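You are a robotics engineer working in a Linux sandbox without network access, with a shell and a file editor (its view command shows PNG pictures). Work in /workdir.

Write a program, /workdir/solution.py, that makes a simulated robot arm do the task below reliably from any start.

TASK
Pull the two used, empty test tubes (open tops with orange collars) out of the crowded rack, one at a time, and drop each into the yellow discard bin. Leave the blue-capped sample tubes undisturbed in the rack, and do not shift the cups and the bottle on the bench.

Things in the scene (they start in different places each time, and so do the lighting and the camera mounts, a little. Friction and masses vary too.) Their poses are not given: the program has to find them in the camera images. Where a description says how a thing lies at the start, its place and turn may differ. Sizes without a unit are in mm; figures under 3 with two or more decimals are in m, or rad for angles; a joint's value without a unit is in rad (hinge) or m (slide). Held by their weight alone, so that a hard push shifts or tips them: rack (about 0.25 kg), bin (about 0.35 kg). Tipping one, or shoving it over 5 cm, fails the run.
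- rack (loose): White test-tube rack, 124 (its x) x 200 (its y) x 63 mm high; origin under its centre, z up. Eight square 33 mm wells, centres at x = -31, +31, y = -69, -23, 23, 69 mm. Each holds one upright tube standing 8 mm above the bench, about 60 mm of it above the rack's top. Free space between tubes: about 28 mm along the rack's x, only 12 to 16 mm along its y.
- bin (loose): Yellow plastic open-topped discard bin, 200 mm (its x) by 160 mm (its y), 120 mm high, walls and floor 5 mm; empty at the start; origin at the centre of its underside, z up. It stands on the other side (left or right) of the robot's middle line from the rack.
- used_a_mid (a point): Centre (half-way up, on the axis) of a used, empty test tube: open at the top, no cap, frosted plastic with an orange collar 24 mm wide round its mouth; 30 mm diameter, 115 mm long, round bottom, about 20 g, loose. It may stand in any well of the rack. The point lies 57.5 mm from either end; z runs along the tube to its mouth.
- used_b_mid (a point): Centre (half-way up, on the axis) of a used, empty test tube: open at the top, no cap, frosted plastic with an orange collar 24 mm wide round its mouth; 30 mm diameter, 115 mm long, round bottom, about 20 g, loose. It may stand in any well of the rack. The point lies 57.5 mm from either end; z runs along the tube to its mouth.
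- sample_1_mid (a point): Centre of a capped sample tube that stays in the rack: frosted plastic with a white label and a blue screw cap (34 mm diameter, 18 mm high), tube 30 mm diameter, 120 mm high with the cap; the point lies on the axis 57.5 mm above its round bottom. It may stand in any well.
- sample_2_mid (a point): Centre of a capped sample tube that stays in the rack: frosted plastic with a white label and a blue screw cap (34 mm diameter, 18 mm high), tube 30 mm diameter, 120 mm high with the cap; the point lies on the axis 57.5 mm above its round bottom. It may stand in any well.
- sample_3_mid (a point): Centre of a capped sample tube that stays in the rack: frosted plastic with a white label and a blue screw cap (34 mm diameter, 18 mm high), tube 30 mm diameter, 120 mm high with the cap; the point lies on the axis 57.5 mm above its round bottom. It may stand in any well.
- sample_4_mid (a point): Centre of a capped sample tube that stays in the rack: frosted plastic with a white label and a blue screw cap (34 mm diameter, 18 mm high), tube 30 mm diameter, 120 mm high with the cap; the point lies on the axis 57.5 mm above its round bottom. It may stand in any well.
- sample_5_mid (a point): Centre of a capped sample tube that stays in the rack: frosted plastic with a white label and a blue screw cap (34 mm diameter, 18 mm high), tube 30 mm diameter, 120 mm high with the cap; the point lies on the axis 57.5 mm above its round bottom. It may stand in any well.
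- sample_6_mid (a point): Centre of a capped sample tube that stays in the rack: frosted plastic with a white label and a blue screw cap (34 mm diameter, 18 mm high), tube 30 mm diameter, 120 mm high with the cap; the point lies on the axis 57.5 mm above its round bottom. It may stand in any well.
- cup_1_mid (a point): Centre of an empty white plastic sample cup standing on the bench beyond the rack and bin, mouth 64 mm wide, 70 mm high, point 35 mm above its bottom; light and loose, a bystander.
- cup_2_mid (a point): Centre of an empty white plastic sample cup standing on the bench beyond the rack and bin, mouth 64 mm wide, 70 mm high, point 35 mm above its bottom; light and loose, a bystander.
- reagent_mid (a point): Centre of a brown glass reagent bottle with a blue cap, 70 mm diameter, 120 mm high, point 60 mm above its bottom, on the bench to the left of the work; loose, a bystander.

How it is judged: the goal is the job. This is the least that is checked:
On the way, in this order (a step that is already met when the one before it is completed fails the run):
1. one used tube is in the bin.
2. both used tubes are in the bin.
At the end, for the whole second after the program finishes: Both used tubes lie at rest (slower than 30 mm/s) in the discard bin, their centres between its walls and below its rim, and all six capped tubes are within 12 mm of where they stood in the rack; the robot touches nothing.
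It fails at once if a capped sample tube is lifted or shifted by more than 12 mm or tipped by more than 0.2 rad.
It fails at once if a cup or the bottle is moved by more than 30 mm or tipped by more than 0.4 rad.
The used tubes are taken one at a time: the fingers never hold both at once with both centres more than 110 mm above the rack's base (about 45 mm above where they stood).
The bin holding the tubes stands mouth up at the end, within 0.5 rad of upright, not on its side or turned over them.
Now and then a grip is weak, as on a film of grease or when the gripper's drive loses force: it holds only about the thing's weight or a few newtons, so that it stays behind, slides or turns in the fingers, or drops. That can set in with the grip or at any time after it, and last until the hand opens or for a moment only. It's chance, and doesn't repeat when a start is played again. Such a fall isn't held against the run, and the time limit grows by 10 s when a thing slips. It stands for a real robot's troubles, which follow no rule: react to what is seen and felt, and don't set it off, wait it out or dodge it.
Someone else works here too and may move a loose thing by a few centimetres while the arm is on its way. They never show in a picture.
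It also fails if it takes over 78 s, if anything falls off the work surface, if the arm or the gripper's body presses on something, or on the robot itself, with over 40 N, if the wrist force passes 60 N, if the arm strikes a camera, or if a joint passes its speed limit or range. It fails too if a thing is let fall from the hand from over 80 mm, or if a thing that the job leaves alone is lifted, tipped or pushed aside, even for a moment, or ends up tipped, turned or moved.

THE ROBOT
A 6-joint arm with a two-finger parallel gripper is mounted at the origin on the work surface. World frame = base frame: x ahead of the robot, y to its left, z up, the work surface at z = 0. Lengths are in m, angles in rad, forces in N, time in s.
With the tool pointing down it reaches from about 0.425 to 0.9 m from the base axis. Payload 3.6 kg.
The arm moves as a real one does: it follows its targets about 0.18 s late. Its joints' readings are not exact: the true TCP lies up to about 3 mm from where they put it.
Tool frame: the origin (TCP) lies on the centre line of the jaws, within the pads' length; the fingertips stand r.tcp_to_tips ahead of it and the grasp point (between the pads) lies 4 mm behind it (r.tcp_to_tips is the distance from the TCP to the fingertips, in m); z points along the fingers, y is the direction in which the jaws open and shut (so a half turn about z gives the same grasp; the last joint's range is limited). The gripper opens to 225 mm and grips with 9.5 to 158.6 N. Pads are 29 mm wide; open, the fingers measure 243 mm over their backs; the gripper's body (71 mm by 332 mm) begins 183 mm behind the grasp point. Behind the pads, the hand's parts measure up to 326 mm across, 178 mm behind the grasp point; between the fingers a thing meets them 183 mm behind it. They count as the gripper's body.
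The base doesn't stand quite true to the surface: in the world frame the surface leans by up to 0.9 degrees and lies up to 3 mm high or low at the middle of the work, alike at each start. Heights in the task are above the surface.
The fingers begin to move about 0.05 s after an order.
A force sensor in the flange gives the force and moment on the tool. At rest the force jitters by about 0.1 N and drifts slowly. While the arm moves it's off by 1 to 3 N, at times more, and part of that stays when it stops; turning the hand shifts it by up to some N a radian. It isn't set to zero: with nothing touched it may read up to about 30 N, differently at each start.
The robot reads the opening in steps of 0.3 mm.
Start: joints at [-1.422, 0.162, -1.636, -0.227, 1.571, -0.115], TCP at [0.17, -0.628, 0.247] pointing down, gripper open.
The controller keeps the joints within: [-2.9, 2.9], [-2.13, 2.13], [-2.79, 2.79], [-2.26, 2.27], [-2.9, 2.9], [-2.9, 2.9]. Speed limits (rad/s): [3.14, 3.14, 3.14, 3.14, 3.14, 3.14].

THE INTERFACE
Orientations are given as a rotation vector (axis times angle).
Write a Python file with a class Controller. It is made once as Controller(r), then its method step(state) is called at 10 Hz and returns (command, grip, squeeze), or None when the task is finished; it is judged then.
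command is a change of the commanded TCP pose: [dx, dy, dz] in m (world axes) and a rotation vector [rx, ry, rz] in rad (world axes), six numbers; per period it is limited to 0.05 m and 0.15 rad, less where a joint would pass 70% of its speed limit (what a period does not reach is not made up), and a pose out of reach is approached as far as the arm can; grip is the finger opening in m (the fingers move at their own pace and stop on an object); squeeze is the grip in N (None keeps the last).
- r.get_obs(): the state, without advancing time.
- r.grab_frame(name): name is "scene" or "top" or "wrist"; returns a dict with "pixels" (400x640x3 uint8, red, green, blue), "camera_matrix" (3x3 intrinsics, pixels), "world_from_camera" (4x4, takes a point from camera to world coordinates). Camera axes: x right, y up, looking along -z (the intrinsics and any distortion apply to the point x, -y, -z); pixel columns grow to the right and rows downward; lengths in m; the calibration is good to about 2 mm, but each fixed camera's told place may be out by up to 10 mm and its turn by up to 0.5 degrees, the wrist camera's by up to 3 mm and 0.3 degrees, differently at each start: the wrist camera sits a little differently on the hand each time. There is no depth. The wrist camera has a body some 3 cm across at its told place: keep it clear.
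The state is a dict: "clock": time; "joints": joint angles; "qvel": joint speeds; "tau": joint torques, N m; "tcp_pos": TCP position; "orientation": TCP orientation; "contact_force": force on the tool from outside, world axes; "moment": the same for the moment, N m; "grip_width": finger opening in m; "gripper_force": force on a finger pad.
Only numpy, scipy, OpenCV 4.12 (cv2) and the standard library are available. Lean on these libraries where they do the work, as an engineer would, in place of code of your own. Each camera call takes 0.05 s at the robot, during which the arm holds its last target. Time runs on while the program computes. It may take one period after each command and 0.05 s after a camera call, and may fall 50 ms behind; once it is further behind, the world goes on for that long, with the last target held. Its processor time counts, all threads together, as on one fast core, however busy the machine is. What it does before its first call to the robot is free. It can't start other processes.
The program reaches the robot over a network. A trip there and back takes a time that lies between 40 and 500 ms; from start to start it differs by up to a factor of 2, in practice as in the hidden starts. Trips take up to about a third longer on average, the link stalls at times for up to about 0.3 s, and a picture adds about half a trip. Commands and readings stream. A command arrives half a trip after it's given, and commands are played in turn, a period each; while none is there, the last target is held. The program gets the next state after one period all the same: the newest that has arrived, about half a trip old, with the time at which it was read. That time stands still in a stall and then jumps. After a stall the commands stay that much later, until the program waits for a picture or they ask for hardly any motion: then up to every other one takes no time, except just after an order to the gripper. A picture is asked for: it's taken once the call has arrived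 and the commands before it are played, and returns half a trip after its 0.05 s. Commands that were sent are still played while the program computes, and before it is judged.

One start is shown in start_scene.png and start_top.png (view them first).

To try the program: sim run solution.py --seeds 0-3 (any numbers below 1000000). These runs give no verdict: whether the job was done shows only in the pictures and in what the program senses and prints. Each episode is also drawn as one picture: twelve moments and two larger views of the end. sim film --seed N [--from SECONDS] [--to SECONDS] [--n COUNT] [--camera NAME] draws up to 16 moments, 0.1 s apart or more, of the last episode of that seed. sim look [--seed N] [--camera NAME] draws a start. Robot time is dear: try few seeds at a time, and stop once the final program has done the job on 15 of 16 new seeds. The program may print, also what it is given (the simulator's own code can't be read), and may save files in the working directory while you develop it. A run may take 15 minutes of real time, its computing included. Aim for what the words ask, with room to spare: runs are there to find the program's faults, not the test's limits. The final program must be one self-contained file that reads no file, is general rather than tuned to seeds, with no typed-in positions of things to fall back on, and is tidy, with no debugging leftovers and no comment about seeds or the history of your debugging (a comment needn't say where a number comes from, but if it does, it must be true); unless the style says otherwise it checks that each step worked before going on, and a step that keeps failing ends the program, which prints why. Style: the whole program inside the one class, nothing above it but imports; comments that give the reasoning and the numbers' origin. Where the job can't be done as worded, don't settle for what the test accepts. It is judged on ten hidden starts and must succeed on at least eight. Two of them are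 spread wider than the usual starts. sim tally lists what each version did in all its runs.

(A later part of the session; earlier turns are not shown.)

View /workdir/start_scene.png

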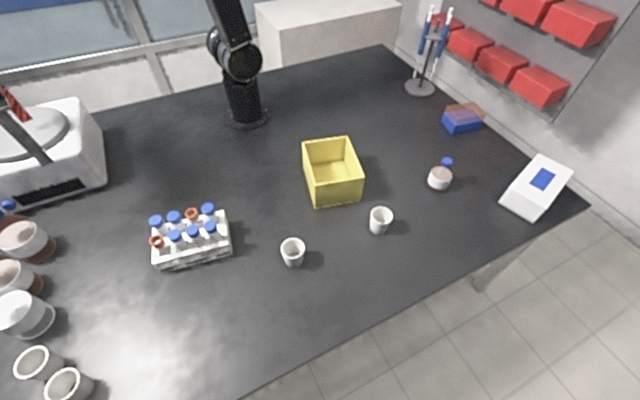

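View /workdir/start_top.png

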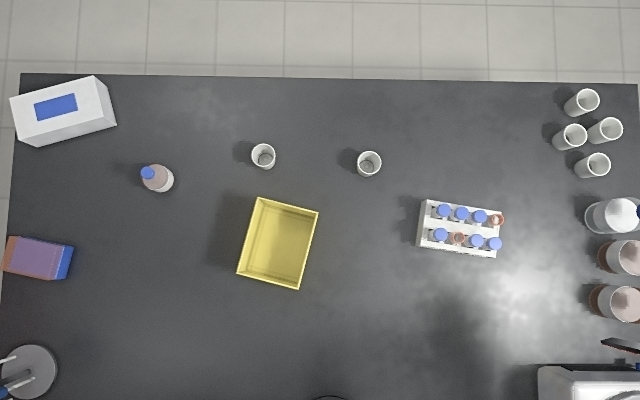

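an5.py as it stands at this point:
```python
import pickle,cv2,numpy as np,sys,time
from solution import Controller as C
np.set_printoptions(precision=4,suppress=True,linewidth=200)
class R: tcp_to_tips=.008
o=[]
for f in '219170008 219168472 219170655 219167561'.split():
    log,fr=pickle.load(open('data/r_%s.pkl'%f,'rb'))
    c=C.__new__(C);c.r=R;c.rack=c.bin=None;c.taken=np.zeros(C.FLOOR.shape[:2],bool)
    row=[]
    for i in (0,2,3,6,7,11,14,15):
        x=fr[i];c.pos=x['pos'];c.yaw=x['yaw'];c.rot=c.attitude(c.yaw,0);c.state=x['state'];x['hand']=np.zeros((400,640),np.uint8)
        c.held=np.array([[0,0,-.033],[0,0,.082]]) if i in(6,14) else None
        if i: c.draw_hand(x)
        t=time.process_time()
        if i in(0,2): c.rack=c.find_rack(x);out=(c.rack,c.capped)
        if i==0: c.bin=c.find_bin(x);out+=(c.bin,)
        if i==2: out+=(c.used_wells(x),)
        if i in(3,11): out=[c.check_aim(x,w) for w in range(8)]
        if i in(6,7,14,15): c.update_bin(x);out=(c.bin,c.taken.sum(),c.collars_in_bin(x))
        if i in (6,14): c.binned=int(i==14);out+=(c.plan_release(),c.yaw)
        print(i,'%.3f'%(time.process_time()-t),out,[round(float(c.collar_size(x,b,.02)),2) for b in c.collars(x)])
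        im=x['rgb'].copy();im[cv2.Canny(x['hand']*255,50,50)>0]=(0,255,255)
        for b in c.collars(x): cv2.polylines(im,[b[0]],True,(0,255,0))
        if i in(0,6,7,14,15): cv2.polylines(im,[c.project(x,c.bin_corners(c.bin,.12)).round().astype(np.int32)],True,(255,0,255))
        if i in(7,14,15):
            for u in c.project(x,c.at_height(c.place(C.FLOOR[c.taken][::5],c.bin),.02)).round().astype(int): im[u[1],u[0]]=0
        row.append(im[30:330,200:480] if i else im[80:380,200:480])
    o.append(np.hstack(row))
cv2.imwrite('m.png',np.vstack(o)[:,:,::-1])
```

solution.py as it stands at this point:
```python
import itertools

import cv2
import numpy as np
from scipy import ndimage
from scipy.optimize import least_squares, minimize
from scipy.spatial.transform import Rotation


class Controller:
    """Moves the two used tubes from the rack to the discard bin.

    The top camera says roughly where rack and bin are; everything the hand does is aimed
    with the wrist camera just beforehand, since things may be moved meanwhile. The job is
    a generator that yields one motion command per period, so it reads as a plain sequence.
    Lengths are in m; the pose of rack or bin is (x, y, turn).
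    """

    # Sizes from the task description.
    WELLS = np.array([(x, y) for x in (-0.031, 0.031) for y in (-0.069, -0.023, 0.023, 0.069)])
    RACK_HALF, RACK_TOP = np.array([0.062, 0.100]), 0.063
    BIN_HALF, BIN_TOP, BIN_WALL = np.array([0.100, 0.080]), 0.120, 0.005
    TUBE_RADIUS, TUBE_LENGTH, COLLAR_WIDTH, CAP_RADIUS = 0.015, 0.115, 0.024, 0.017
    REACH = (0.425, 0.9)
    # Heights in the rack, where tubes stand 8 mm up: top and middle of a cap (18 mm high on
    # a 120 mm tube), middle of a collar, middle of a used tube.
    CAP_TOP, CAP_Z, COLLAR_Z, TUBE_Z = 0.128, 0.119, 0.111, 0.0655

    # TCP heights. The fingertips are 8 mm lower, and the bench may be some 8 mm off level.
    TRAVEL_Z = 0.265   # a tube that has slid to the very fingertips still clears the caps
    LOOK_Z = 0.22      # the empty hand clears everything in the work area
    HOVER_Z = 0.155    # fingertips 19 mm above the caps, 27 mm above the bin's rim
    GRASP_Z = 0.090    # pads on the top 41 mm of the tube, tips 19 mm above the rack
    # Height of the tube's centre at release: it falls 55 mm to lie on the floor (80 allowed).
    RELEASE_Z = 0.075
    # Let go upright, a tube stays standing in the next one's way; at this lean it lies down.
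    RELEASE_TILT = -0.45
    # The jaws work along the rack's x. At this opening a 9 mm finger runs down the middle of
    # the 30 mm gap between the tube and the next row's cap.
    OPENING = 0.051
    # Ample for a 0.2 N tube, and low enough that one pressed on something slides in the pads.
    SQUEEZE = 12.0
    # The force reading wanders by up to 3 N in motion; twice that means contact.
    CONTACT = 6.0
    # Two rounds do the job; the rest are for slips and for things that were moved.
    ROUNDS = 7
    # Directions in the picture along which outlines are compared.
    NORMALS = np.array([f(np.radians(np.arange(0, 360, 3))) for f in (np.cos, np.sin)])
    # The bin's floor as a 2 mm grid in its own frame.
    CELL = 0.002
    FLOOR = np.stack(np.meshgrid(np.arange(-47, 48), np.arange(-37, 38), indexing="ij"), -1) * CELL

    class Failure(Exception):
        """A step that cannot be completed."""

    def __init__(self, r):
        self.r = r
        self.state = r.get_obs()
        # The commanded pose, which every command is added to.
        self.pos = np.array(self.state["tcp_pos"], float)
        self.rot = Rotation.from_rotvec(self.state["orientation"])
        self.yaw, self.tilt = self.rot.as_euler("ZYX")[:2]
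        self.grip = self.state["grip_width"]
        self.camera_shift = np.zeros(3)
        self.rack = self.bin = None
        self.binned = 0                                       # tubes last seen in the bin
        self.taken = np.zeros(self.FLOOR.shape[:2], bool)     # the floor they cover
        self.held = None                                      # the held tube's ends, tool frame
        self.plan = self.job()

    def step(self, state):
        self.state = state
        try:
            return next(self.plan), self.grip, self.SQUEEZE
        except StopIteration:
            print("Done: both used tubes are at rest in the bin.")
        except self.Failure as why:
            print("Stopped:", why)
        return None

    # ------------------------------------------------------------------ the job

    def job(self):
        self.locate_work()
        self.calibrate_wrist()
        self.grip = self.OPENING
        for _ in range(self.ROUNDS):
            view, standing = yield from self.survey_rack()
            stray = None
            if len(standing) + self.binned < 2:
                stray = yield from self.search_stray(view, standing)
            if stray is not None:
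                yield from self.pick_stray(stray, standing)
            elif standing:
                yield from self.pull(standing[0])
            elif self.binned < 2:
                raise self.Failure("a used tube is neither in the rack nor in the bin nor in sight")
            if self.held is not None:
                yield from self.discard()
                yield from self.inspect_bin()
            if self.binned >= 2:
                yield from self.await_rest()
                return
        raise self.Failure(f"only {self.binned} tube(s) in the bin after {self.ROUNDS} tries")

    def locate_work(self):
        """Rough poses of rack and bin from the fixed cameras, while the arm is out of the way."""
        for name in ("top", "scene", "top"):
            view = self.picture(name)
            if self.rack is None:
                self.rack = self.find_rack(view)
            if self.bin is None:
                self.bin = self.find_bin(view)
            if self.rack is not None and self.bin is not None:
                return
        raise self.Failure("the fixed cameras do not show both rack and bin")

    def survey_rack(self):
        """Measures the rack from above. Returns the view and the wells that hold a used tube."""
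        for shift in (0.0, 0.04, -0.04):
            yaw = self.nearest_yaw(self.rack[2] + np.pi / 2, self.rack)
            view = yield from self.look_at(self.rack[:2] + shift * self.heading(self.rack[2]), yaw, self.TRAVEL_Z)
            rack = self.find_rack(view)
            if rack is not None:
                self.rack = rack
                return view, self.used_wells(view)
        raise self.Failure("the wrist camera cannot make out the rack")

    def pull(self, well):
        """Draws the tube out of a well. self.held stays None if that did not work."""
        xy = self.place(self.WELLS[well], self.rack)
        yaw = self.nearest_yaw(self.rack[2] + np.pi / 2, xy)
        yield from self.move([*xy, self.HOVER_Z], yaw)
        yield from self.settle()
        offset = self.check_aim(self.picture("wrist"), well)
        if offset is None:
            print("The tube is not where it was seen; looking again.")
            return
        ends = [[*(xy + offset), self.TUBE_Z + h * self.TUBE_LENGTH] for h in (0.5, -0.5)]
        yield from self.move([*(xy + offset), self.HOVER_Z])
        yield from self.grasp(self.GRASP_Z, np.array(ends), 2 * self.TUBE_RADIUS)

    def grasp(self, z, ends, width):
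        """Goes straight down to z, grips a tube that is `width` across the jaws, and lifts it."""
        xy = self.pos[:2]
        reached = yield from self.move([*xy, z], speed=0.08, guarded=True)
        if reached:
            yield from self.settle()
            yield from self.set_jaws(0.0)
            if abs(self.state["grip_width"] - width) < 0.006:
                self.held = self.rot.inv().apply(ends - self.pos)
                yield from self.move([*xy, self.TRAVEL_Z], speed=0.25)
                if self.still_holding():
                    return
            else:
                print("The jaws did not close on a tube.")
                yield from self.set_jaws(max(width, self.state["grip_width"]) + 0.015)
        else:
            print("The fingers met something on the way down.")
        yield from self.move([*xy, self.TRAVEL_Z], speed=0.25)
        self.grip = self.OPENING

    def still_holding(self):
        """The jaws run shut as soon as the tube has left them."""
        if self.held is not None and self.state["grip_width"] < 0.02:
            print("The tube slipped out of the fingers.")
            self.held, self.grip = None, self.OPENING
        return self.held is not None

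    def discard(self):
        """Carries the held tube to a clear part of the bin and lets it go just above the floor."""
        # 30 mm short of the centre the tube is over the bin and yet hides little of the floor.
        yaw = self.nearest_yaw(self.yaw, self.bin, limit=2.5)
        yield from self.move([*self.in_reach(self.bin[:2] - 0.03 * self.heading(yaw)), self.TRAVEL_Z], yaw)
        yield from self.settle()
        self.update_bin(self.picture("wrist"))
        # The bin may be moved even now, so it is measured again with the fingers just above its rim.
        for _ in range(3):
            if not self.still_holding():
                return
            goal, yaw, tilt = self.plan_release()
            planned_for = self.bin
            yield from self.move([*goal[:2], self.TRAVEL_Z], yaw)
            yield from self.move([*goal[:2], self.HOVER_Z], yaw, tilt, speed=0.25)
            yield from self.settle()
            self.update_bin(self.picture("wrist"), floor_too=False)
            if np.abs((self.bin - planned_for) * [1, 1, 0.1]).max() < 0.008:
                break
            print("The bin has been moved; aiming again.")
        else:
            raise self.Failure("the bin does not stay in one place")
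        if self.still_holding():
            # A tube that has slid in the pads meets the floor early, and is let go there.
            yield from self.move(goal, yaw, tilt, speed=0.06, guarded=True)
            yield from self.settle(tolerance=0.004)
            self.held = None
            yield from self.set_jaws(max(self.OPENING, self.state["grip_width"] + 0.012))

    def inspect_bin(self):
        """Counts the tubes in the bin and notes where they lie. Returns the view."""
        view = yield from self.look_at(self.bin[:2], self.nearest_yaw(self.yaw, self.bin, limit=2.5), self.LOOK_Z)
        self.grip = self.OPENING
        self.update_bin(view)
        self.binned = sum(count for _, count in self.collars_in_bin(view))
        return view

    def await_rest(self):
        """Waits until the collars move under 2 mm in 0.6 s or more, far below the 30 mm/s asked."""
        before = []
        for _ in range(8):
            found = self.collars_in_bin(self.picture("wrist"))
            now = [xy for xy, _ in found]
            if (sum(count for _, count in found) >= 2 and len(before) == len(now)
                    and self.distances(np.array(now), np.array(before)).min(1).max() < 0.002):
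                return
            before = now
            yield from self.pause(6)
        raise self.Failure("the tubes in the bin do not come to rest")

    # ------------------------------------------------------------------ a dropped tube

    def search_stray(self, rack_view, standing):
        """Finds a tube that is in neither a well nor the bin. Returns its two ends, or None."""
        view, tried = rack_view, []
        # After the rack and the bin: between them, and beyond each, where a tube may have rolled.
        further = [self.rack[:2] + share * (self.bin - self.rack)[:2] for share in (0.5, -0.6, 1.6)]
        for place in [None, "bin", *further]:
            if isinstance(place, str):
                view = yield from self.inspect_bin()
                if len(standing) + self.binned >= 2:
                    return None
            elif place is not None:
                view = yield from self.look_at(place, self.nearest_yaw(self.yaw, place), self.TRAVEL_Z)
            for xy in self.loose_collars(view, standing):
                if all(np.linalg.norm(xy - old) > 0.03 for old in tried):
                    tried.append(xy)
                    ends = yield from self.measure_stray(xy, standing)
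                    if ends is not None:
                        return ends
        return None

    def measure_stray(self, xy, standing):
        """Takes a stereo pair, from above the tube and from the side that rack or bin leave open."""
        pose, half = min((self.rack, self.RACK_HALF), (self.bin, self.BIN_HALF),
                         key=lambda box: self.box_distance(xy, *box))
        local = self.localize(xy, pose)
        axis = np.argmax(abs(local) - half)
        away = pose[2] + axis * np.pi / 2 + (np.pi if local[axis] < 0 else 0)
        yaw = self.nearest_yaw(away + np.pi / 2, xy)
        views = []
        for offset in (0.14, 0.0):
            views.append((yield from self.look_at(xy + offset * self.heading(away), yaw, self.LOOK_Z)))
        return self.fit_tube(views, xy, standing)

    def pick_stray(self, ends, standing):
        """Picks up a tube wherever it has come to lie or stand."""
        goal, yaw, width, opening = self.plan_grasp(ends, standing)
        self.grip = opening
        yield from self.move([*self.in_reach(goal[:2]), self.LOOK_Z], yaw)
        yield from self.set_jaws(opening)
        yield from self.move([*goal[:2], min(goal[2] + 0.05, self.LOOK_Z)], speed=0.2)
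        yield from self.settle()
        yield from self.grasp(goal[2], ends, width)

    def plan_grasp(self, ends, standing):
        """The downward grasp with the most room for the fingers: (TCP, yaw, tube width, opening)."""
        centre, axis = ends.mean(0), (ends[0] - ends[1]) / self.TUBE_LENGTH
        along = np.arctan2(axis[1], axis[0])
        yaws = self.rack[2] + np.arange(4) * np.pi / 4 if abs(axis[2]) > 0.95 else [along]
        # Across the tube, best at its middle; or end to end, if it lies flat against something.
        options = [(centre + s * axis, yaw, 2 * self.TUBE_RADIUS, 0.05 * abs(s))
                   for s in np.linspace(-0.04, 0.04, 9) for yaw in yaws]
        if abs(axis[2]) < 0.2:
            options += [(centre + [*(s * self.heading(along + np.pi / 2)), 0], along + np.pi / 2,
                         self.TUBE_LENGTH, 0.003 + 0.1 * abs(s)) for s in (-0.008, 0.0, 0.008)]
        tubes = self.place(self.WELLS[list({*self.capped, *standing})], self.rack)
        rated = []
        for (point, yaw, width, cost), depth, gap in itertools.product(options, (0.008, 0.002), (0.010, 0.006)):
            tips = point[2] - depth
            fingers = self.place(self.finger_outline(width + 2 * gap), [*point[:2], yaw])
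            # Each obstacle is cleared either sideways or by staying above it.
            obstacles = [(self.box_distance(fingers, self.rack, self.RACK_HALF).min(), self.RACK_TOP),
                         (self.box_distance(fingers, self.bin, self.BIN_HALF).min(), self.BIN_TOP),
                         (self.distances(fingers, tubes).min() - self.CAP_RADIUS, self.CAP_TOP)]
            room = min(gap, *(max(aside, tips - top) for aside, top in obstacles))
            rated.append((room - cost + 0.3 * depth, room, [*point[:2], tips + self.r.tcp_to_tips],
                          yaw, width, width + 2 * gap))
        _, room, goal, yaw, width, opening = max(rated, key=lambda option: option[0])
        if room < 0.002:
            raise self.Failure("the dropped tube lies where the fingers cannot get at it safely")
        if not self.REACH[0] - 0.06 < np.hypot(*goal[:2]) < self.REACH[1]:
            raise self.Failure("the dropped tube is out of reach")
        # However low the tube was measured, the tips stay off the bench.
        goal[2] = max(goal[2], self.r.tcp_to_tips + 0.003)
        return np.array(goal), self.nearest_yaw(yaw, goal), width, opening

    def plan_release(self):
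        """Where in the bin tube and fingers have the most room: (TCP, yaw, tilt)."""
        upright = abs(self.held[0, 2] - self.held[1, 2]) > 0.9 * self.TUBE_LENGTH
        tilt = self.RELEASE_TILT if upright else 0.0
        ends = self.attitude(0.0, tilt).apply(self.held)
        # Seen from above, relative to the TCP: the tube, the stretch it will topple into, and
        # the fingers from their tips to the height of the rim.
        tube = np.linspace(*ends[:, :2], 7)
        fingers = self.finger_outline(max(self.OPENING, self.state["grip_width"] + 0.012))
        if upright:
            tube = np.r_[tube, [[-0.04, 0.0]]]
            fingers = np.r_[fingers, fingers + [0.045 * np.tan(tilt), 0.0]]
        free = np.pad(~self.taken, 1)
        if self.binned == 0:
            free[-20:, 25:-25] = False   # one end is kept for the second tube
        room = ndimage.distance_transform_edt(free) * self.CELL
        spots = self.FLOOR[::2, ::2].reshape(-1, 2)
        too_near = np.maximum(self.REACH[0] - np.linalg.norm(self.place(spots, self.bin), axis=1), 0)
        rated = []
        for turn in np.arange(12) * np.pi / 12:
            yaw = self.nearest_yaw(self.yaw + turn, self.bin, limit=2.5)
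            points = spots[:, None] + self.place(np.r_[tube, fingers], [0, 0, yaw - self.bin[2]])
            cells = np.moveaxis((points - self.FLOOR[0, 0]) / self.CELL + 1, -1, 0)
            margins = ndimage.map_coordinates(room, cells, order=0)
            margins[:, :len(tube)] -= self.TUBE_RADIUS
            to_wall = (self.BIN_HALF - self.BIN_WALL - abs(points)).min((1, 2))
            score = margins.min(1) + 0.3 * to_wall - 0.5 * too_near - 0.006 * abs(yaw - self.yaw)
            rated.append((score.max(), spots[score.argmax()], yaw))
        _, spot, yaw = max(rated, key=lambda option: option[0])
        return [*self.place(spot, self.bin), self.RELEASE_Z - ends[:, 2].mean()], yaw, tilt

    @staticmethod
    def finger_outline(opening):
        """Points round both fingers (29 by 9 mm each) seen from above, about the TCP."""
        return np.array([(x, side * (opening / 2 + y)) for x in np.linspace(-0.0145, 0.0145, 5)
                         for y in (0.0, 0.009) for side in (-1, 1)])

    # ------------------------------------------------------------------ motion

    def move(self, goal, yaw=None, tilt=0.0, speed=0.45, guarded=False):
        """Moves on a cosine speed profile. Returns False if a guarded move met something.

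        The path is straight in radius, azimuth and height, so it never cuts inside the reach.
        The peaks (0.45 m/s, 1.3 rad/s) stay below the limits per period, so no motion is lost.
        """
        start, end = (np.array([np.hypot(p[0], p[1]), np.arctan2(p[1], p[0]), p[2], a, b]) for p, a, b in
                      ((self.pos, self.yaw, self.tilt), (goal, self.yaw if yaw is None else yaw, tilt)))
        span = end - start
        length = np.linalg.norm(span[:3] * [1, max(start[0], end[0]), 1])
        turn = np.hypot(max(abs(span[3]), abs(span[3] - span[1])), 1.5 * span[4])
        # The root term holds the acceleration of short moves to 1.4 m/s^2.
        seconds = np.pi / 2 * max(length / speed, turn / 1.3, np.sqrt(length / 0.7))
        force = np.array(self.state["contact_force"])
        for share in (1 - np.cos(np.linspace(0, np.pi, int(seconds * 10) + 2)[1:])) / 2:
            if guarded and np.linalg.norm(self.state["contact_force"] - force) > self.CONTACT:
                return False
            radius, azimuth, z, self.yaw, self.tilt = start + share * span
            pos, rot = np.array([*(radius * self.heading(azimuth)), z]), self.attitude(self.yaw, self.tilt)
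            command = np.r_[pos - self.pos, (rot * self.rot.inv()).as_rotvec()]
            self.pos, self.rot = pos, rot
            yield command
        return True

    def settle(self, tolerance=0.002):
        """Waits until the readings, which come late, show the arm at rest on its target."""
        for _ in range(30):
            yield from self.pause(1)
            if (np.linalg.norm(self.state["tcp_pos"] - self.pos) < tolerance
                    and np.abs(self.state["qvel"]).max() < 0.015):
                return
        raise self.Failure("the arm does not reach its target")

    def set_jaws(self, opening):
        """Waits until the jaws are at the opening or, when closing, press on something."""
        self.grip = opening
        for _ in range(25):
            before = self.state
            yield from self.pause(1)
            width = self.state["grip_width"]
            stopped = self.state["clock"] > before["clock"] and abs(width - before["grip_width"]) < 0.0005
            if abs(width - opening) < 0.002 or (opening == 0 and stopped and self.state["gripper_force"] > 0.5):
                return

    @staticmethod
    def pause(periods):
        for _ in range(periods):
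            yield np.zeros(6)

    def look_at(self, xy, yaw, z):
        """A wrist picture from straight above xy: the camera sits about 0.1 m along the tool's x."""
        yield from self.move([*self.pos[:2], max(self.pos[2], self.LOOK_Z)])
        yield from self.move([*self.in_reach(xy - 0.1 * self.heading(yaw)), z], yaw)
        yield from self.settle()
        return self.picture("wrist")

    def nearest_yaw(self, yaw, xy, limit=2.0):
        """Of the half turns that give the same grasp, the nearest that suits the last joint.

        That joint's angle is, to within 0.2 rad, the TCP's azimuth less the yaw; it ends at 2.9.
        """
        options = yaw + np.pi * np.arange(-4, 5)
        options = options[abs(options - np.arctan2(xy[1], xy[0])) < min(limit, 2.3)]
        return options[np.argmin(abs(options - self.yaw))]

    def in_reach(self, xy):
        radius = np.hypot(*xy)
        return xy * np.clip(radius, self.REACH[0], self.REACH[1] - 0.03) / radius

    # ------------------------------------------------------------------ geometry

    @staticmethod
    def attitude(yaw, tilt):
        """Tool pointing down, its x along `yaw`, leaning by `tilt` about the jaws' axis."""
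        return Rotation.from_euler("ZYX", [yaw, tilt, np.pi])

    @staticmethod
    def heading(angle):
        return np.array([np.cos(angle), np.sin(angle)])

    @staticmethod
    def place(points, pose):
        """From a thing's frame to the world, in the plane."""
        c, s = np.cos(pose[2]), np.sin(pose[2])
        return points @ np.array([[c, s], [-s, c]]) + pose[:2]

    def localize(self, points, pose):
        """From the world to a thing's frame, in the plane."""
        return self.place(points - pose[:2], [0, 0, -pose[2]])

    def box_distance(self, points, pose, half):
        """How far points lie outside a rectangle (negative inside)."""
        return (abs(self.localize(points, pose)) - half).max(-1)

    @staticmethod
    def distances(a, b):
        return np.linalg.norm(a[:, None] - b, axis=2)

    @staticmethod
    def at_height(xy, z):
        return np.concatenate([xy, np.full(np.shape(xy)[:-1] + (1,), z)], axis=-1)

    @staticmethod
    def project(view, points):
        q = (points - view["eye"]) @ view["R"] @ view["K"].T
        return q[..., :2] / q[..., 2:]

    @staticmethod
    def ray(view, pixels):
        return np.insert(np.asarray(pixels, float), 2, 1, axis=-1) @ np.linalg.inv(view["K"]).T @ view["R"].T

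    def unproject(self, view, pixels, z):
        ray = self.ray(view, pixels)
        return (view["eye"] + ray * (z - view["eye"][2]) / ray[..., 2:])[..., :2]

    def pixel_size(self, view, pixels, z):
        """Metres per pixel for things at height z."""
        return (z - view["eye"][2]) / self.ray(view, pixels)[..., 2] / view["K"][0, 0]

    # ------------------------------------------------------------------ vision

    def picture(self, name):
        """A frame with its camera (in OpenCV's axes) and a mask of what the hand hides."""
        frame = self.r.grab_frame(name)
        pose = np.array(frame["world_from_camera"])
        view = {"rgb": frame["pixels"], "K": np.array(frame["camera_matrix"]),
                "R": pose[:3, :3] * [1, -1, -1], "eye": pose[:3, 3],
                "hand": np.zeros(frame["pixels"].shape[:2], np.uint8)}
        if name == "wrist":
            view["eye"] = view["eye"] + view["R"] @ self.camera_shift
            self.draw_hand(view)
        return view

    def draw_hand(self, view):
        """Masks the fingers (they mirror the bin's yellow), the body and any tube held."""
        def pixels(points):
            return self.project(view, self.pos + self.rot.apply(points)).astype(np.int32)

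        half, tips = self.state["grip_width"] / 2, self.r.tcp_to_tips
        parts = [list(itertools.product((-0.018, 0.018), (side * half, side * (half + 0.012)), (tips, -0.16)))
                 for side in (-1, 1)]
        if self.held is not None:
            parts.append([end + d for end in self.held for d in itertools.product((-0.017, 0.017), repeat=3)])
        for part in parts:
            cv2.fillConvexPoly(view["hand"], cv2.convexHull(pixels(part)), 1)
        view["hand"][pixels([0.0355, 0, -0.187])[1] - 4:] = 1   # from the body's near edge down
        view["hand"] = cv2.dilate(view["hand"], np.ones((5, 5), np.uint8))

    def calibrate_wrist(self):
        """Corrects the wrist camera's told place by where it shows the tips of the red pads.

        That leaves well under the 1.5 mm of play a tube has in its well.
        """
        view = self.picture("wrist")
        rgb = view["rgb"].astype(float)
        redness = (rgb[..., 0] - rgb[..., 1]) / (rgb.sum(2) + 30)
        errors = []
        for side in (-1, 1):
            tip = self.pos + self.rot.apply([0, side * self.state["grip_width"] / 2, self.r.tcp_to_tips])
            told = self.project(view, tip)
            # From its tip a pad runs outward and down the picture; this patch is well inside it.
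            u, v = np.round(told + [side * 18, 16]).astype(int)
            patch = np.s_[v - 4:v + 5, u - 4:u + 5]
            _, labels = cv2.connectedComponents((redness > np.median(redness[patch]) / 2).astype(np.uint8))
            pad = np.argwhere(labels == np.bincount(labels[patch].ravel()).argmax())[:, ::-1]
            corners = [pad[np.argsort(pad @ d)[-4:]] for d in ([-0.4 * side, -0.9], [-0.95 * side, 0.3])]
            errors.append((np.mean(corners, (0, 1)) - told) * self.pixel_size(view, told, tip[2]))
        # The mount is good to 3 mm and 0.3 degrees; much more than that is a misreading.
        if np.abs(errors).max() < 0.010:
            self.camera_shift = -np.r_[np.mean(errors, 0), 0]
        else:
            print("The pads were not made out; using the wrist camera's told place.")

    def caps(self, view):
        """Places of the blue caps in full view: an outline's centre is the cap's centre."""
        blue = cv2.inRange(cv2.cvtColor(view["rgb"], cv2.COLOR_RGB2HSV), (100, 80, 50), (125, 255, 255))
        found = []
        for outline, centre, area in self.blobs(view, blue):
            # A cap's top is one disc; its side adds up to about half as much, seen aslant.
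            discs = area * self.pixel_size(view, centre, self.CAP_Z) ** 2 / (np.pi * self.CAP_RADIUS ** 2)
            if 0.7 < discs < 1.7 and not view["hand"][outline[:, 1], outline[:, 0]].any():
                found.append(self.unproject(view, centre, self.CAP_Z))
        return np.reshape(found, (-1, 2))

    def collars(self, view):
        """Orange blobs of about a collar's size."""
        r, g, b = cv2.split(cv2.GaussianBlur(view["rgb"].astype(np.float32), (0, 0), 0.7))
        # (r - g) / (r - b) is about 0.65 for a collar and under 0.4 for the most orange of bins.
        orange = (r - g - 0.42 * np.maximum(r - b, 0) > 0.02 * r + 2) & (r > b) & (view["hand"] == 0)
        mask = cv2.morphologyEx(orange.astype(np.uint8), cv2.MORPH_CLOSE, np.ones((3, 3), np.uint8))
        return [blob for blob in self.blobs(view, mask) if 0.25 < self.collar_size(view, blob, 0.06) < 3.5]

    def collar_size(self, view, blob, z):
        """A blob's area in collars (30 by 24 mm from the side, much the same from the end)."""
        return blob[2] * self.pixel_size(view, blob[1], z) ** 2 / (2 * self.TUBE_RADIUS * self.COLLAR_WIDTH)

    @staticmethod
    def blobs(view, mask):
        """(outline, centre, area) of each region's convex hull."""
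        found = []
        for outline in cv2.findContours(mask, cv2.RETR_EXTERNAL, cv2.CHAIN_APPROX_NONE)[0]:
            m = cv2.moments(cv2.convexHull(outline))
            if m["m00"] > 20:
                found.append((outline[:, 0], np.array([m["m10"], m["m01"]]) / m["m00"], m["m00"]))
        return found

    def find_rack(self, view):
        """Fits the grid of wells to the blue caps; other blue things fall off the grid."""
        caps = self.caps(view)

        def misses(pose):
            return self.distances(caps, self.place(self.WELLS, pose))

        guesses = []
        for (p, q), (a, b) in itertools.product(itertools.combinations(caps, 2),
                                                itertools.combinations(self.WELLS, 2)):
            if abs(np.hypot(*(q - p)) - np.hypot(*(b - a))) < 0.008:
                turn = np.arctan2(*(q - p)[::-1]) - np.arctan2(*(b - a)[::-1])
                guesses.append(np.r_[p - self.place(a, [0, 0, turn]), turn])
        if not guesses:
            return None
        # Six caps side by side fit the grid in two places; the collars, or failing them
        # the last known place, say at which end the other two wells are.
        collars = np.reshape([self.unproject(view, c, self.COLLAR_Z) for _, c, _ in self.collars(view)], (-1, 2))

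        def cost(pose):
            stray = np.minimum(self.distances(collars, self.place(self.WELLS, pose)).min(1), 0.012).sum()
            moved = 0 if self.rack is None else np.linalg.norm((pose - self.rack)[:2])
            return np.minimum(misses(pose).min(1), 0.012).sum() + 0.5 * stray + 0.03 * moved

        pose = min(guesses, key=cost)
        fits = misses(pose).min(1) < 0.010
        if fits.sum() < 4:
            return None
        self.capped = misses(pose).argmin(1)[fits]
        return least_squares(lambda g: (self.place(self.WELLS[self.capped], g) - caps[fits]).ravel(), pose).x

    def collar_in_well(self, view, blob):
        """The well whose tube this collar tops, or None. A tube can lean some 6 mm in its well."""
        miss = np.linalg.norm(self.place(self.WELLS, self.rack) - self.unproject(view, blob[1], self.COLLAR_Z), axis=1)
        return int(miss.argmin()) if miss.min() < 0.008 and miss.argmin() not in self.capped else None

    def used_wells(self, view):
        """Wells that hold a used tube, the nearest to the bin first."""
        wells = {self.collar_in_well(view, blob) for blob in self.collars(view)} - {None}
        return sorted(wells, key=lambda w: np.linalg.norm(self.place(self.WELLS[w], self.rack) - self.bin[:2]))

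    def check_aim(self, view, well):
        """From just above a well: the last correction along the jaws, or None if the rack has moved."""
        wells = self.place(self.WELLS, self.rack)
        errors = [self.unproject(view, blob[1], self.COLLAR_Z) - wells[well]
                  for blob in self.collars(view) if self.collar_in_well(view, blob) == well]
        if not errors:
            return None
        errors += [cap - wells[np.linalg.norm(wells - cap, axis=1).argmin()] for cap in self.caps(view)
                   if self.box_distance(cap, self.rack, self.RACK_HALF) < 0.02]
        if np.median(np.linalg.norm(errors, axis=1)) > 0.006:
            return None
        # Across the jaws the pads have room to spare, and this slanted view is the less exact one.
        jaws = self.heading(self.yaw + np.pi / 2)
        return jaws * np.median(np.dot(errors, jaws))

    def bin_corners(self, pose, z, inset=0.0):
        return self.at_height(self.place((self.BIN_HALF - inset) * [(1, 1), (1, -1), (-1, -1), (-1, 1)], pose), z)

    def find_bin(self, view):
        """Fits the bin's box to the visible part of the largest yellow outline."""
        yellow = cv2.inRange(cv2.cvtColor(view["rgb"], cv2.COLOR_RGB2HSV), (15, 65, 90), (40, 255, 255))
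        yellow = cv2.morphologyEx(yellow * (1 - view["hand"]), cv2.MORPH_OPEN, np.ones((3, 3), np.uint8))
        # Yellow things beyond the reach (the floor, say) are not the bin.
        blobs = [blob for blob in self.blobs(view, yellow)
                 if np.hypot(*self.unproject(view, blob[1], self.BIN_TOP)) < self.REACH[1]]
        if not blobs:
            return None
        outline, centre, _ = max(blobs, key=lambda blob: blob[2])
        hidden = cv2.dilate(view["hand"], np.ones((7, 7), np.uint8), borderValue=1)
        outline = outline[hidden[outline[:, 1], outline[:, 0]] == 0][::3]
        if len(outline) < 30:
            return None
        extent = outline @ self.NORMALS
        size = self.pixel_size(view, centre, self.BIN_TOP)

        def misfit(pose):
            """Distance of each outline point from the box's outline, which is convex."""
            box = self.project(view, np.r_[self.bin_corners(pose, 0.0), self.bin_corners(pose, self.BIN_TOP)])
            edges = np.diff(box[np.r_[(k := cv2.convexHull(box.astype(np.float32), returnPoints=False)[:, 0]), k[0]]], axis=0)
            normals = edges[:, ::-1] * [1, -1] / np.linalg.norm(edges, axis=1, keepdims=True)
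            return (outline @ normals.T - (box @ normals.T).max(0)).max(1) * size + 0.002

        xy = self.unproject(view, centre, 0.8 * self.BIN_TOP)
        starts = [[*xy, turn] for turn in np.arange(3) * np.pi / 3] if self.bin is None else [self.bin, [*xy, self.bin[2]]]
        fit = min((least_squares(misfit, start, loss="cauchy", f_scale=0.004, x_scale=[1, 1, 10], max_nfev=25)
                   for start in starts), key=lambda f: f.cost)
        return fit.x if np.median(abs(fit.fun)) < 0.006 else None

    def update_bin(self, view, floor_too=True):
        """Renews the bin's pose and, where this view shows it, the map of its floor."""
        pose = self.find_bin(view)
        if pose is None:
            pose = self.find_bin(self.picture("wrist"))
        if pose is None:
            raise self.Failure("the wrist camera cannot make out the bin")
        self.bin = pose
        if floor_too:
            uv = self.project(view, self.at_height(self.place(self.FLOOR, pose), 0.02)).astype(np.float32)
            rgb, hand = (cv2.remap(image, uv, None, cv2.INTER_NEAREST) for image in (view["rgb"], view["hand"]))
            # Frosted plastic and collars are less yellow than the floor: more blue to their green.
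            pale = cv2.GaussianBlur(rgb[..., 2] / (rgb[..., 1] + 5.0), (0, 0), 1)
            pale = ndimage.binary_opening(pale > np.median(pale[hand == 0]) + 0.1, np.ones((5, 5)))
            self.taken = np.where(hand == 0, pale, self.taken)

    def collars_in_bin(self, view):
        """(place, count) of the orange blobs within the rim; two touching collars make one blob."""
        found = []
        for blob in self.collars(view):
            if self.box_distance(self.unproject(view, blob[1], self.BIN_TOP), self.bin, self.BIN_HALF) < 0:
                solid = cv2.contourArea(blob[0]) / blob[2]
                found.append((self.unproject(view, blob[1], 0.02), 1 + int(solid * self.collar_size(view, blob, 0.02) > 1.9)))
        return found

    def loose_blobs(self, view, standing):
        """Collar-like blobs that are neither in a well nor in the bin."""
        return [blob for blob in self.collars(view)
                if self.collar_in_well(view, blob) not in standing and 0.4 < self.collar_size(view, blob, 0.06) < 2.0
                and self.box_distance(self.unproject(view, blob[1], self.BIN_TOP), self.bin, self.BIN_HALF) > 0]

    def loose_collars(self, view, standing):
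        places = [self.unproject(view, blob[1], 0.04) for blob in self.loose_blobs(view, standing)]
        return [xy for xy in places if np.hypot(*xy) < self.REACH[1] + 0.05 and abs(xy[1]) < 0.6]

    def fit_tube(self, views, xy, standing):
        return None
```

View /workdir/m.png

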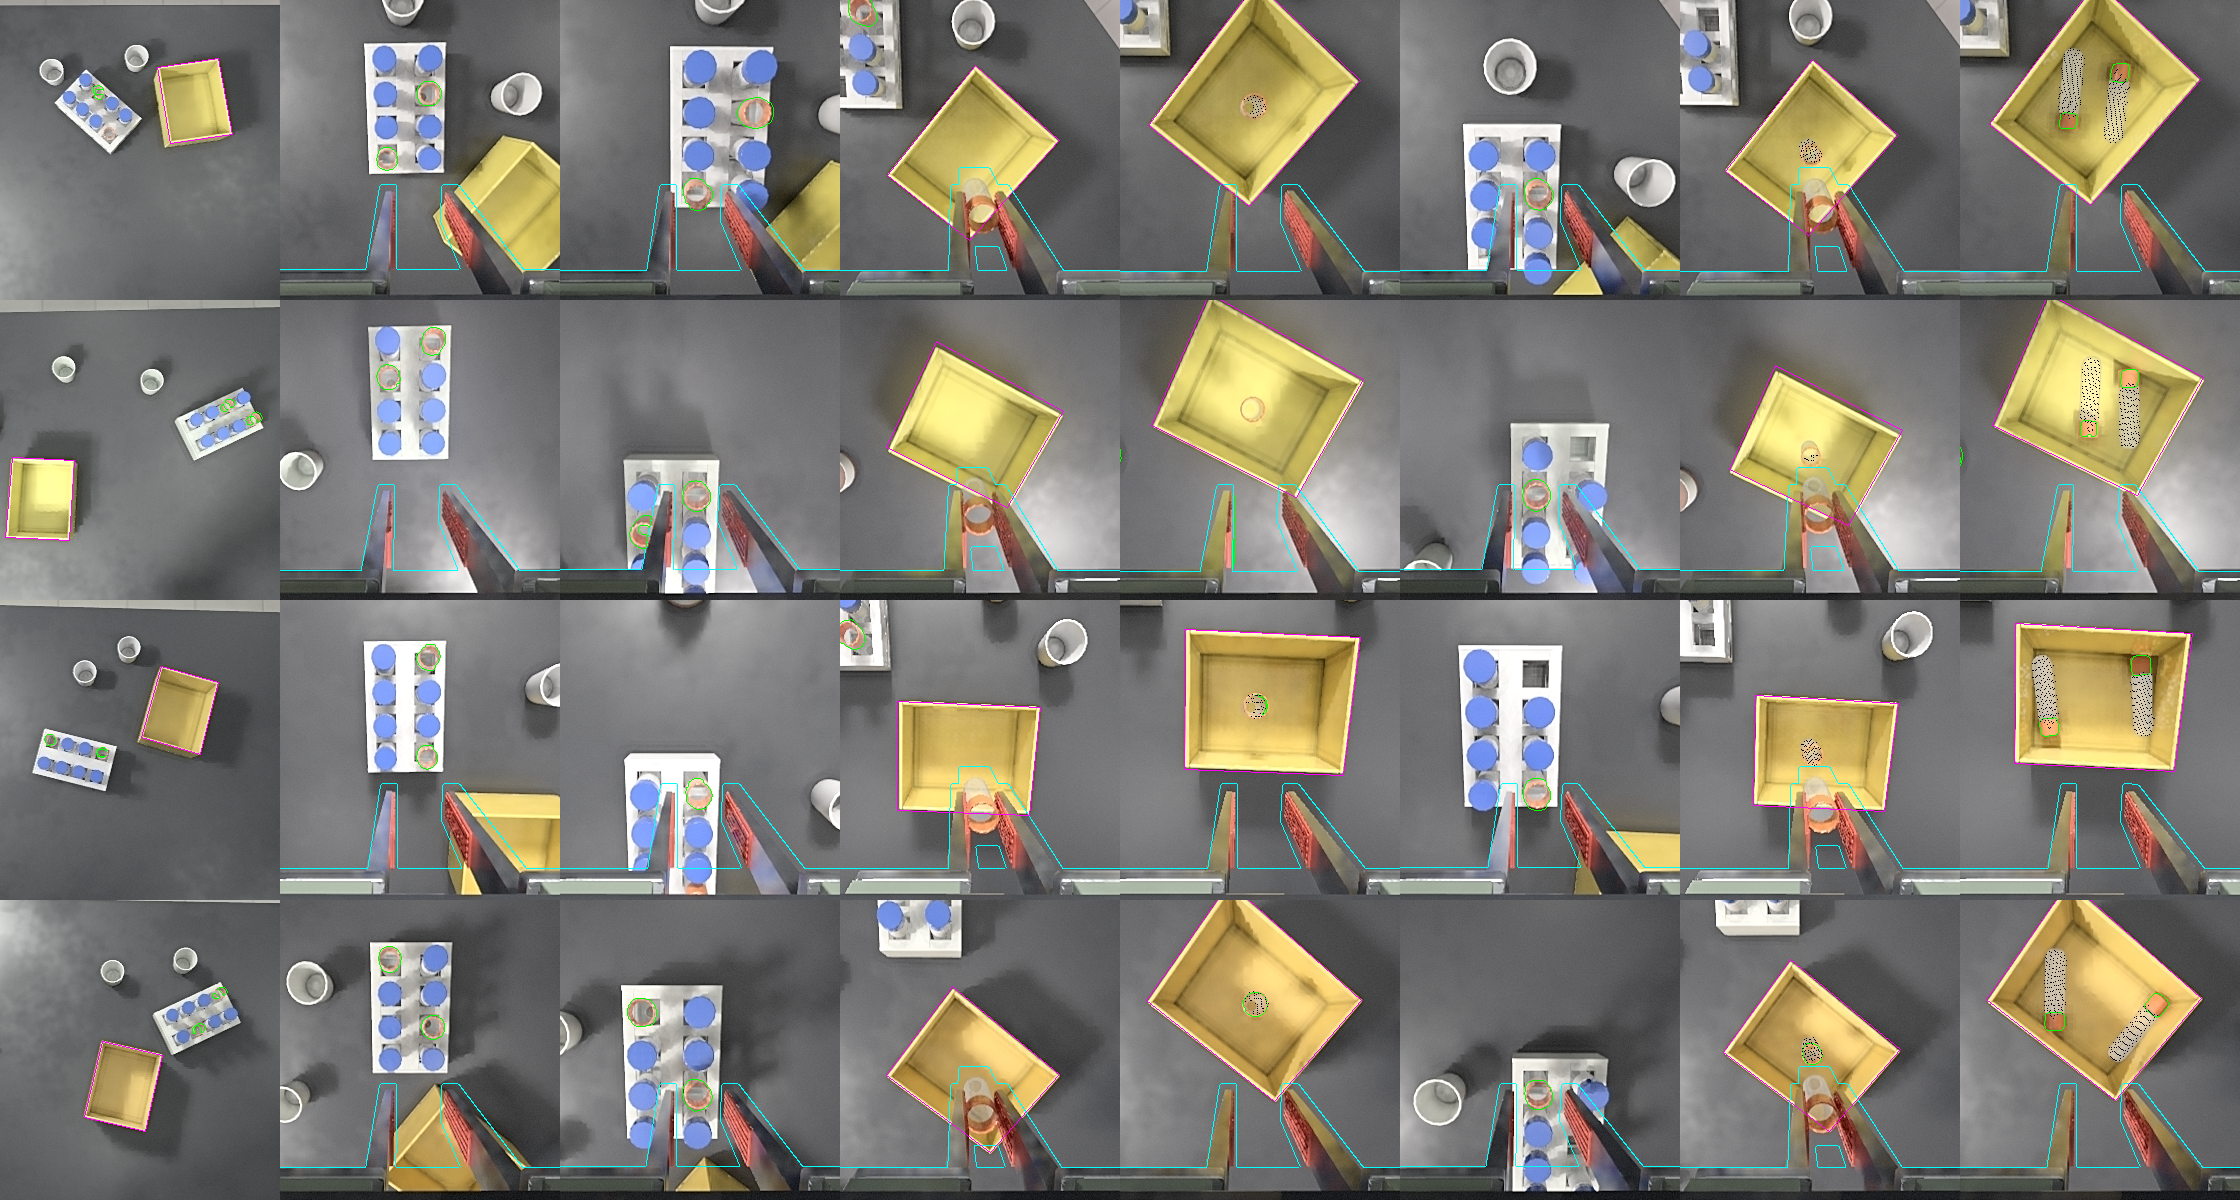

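```bash
cd /workdir; python3 - <<'E'
s=open('solution.py').read()
def rep(a,b):
    global s
    assert s.count(a)==1,a
    s=s.replace(a,b)
rep('''        # (r - g) / (r - b) is about 0.65 for a collar and under 0.4 for the most orange of bins.
        orange = (r - g - 0.42 * np.maximum(r - b, 0) > 0.02 * r + 2) & (r > b) & (view["hand"] == 0)
        mask = cv2.morphologyEx(orange.astype(np.uint8), cv2.MORPH_CLOSE, np.ones((3, 3), np.uint8))
        return [blob for blob in self.blobs(view, mask) if 0.25 < self.collar_size(view, blob, 0.06) < 3.5]
''','''        # (r - g) / (r - b) is about 0.65 for a collar; it has to stand out from the bin's value.
        limit = np.clip(self.bin_tint + 0.11, 0.22, 0.5)
        orange = (r - g - limit * (r - b) > 0.02 * r + 2) & (r > b) & (view["hand"] == 0)
        mask = cv2.morphologyEx(orange.astype(np.uint8), cv2.MORPH_CLOSE, np.ones((3, 3), np.uint8))
        return [blob for blob in self.blobs(view, mask) if self.collar_size(view, blob, 0.06) < 4
                and min(cv2.minAreaRect(blob[0])[1]) * self.pixel_size(view, blob[1], 0.06) > 0.013]
''')
rep('''        yellow = cv2.inRange(cv2.cvtColor(view["rgb"], cv2.COLOR_RGB2HSV), (15, 65, 90), (40, 255, 255))
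        yellow = cv2.morphologyEx(yellow * (1 - view["hand"]), cv2.MORPH_OPEN, np.ones((3, 3), np.uint8))
''','''        r, g, b = cv2.split(view["rgb"].astype(np.float32))
        yellow = cv2.inRange(cv2.cvtColor(view["rgb"], cv2.COLOR_RGB2HSV), (15, 60, 70), (40, 255, 255))
        # Green well above blue tells the plastic from its dim mirror image in the bench.
        yellow = ((yellow > 0) & (g - b > 45) & (view["hand"] == 0)).astype(np.uint8)
        yellow = cv2.morphologyEx(yellow, cv2.MORPH_OPEN, np.ones((3, 3), np.uint8))
''')
rep('''        hidden = cv2.dilate(''','''        inside = cv2.fillPoly(np.zeros_like(yellow), [outline], 1) & yellow > 0
        self.bin_tint = np.median((r - g)[inside] / (r - b)[inside])
        hidden = cv2.dilate(''')
rep('''        extent = outline @ self.NORMALS
''','')
rep('''            edges = np.diff(box[np.r_[(k := cv2.convexHull(box.astype(np.float32), returnPoints=False)[:, 0]), k[0]]], axis=0)
            normals = edges[:, ::-1] * [1, -1] / np.linalg.norm(edges, axis=1, keepdims=True)
            return (outline @ normals.T - (box @ normals.T).max(0)).max(1) * size + 0.002
''','''            sides = ConvexHull(box).equations
            return (outline @ sides[:, :2].T + sides[:, 2]).max(1) * size + 0.002   # the mask ends 2 mm short
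''')
rep('from scipy.spatial.transform','from scipy.spatial import ConvexHull\nfrom scipy.spatial.transform')
rep('''            if self.rack is None:
                self.rack = self.find_rack(view)
            if self.bin is None:
                self.bin = self.find_bin(view)
''','''            if self.bin is None:
                self.bin = self.find_bin(view)
            if self.rack is None:
                self.rack = self.find_rack(view)
''')
rep('''        self.binned = 0  ''','''        self.capped = []                                      # wells seen to hold a capped tube
        self.bin_tint = 0.3                                   # how orange the bin's yellow is
        self.binned = 0  ''')
rep("free[-20:, 25:-25] = False   # one end is kept for the second tube","free[-35:] = False   # one end is kept for the second tube")
open('solution.py','w').write(s)
s=open('an5.py').read().replace("c.rack=c.bin=None;","c.rack=c.bin=None;c.bin_tint=.3;").replace("print(i,","print(i,round(float(c.bin_tint),2),")
open('an5.py','w').write(s)
E
python3 an5.py | sed 's/np.float64//g;s/array//g' | cut -c1-260; cat solution.py devtail.py > dev.py; sim run dev.py --seeds 4-7
```

```text
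0 0.14 0.076 (([0.6599, 0.0813, 2.4004]), ([6, 3, 5, 2, 4, 0]), ([ 0.6737, -0.1698,  0.1305])) [2.59, 1.55, 1.96]
2 0.14 0.012 (([ 0.6502,  0.0815, -0.7226]), ([4, 1, 5, 2, 3, 7]), [0, 6]) [2.13, 2.33]
3 0.14 0.029 [([ 0.0006, -0.0005]), None, None, None, None, None, ([ 0.0006, -0.0005]), None] [2.51, 2.71]
6 0.17 0.044 (([ 0.6654, -0.1689,  0.1576]), np.int64(0), [], ([(0.6354615050452204), (-0.17162110705034514), (0.09706095400764059)], (1.6341112018890183), -0.45), (0.84871303849157)) [2.88]
7 0.18 0.013 (([ 0.664 , -0.1687,  0.1525]), np.int64(195), [(([ 0.669 , -0.1751]), 1)]) [1.73]
11 0.18 0.026 [None, None, None, None, None, None, ([ 0.0005, -0.0004]), None] [2.47, 0.88]
14 0.17 0.043 (([ 0.6653, -0.1689,  0.156 ]), np.int64(336), [(([ 0.6588, -0.1858]), 1)], ([(0.6368677810763084), (-0.15515698337343328), (0.09706095400764059)], (0.8435800907764095), -0.45), (0.8435800907764095)) [1.59]
15 0.18 0.013 (([ 0.6639, -0.1686,  0.1511]), np.int64(1566), [(([ 0.6222, -0.166 ]), 1), (([ 0.7269, -0.1646]), 1)]) [1.2, 1.37]
0 0.08 0.030 (([ 0.6115, -0.2333, -2.7291]), ([4, 5, 6, 0, 1, 3]), ([ 0.4164,  0.2498, -0.0328])) [2.15, 2.15, 1.89]
2 0.08 0.010 (([ 0.6187, -0.2484,  0.4305]), ([7, 3, 6, 2, 1, 4]), [5, 0]) [2.19, 2.38, 0.33, 4.22]
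3 0.08 0.018 [([-0.0018, -0.0008]), None, None, None, None, ([0.0002, 0.0001]), None, None] [1.85, 2.44, 0.51]
6 0.13 0.040 (([ 0.4256,  0.2331, -0.0366]), np.int64(0), [], ([(0.39556739246641737), (0.23219264646143795), (0.09706095400764059)], (-1.6640700314798784), -0.45), (-1.1404712558815797)) [0.91]
7 0.14 0.013 (([ 0.4254,  0.2343, -0.0381]), np.int64(0), [(([0.4108, 0.241 ]), 1)]) [1.09, 0.51]
11 0.14 0.024 [None, None, None, None, None, ([-0.0018, -0.0008]), None, None] [2.51]
14 0.13 0.042 (([ 0.4252,  0.2325, -0.0352]), np.int64(75), [(([0.413 , 0.2529]), 1)], ([(0.47066452718389906), (0.2169132379636494), (0.09706095400764059)], (-1.1527496067126919), -0.45), (-1.1527496067126919)) [0.99, 1.34]
15 0.14 0.014 (([ 0.4255,  0.2345, -0.04  ]), np.int64(1444), [(([0.4147, 0.2697]), 1), (([0.3901, 0.177 ]), 1)]) [1.12, 1.34, 1.47]
0 0.24 0.033 (([ 0.5263,  0.1471, -0.2334]), ([0, 1, 2, 3, 5, 6]), ([ 0.6645, -0.1343, -0.2667])) [2.57, 3.62, 3.8, 1.32, 1.37]
2 0.24 0.009 (([0.515 , 0.1439, 2.9237]), ([7, 6, 2, 1, 5, 4]), [3, 0]) [1.94, 1.97]
3 0.24 0.015 [([ 0.0013, -0.0003]), None, None, None, None, None, None, None] [2.13, 1.76]
6 0.26 0.039 (([ 0.6456, -0.1331, -0.2563]), np.int64(0), [], ([(0.6170834878232379), (-0.12357072061180531), (0.09706095400764059)], (1.352144844734215), -0.45), (1.352144844734215)) [2.43]
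7 0.27 0.012 (([ 0.6612, -0.1422, -0.2578]), np.int64(189), [(([ 0.66  , -0.1388]), 1)]) [0.92]
11 0.27 0.014 [None, None, None, ([-0.0019,  0.0004]), None, None, None, None] [2.26]
14 0.26 0.037 (([ 0.6625, -0.1417, -0.254 ]), np.int64(357), [(([ 0.6533, -0.1602]), 1)], ([(0.7083387573275959), (-0.16394366854810397), (0.09706095400764059)], (1.3642526040873015), -0.45), (1.3642526040873015)) [0.65]
15 0.27 0.010 (([ 0.6614, -0.1426, -0.2577]), np.int64(1506), [(([ 0.587 , -0.1641]), 1), (([ 0.739 , -0.1044]), 1)]) [1.17, 1.22]
0 0.29 0.026 (([ 0.6239, -0.1669,  0.4669]), ([3, 1, 7, 0, 6, 5]), ([ 0.4347,  0.0342, -0.2056])) [2.18, 3.27, 2.53, 3.41, 1.23, 0.3, 0.65]
2 0.29 0.009 (([ 0.6217, -0.1597, -2.6681]), ([4, 0, 1, 2, 6, 7]), [5, 3]) [1.97, 1.91]
3 0.29 0.016 [None, None, None, ([-0.0004, -0.0002]), None, ([-0.0004, -0.0002]), None, None] [2.31, 1.88]
6 0.32 0.039 (([ 0.4219,  0.0595, -0.1925]), np.int64(0), [], ([(0.39205555838081324), (0.06330429225446282), (0.09706095400764059)], (-1.6215583809952663), -0.45), (-1.0979596053969676)) []
7 0.32 0.010 (([ 0.4228,  0.0605, -0.1949]), np.int64(186), [(([0.4151, 0.0591]), 1)]) [1.06, 1.46]
11 0.32 0.014 [None, None, None, ([-0.0028, -0.0014]), None, None, None, None] [2.06]
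14 0.32 0.038 (([ 0.4221,  0.0597, -0.192 ]), np.int64(325), [(([0.4086, 0.0735]), 1)], ([(0.47459518207696855), (0.06780273059178579), (0.09706095400764059)], (-1.3643555139302643), -0.45), (-1.1025561261311148)) [1.41]
15 0.32 0.010 (([ 0.4228,  0.0606, -0.195 ]), np.int64(1456), [(([0.4584, 0.1112]), 1), (([0.3311, 0.019 ]), 1)]) [1.05, 1.1, 1.2]
seed 4: ran (37.5 s)
  peaks (forces smoothed over 0.04 s; joint_speed as a share of its limit): {'wrist_N': 4.91, 'joint_speed': 0.27}
  printed:
    Done: both used tubes are at rest in the bin.
    saved data/r_219496264.pkl
seed 5: ran (36.53 s)
  peaks (forces smoothed over 0.04 s; joint_speed as a share of its limit): {'wrist_N': 4.39, 'joint_speed': 0.27}
  printed:
    Done: both used tubes are at rest in the bin.
    saved data/r_219493818.pkl
seed 6: ran (28.67 s)
  peaks (forces smoothed over 0.04 s; joint_speed as a share of its limit): {'wrist_N': 4.32, 'joint_speed': 0.22}
  printed:
    The tube is not where it was seen; looking again.
    The tube is not where it was seen; looking again.
    The tube is not where it was seen; looking again.
    The tube is not where it was seen; looking again.
    The tube is not where it was seen; looking again.
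    The tube is not where it was seen; looking again.
    The tube is not where it was seen; looking again.
    Stopped: only 0 tube(s) in the bin after 7 tries
    saved data/r_219485051.pkl
seed 7: ran (39.08 s)
  peaks (forces smoothed over 0.04 s; joint_speed as a share of its limit): {'wrist_N': 4.93, 'joint_speed': 0.36}
  printed:
    Done: both used tubes are at rest in the bin.
    saved data/r_219495006.pkl
seed 4 drawn, picture: /workdir/pics/film_12_4.png
seed 5 drawn, picture: /workdir/pics/film_12_5.png
seed 6 drawn, picture: /workdir/pics/film_12_6.png
seed 7 drawn, picture: /workdir/pics/film_12_7.png
4 run
```

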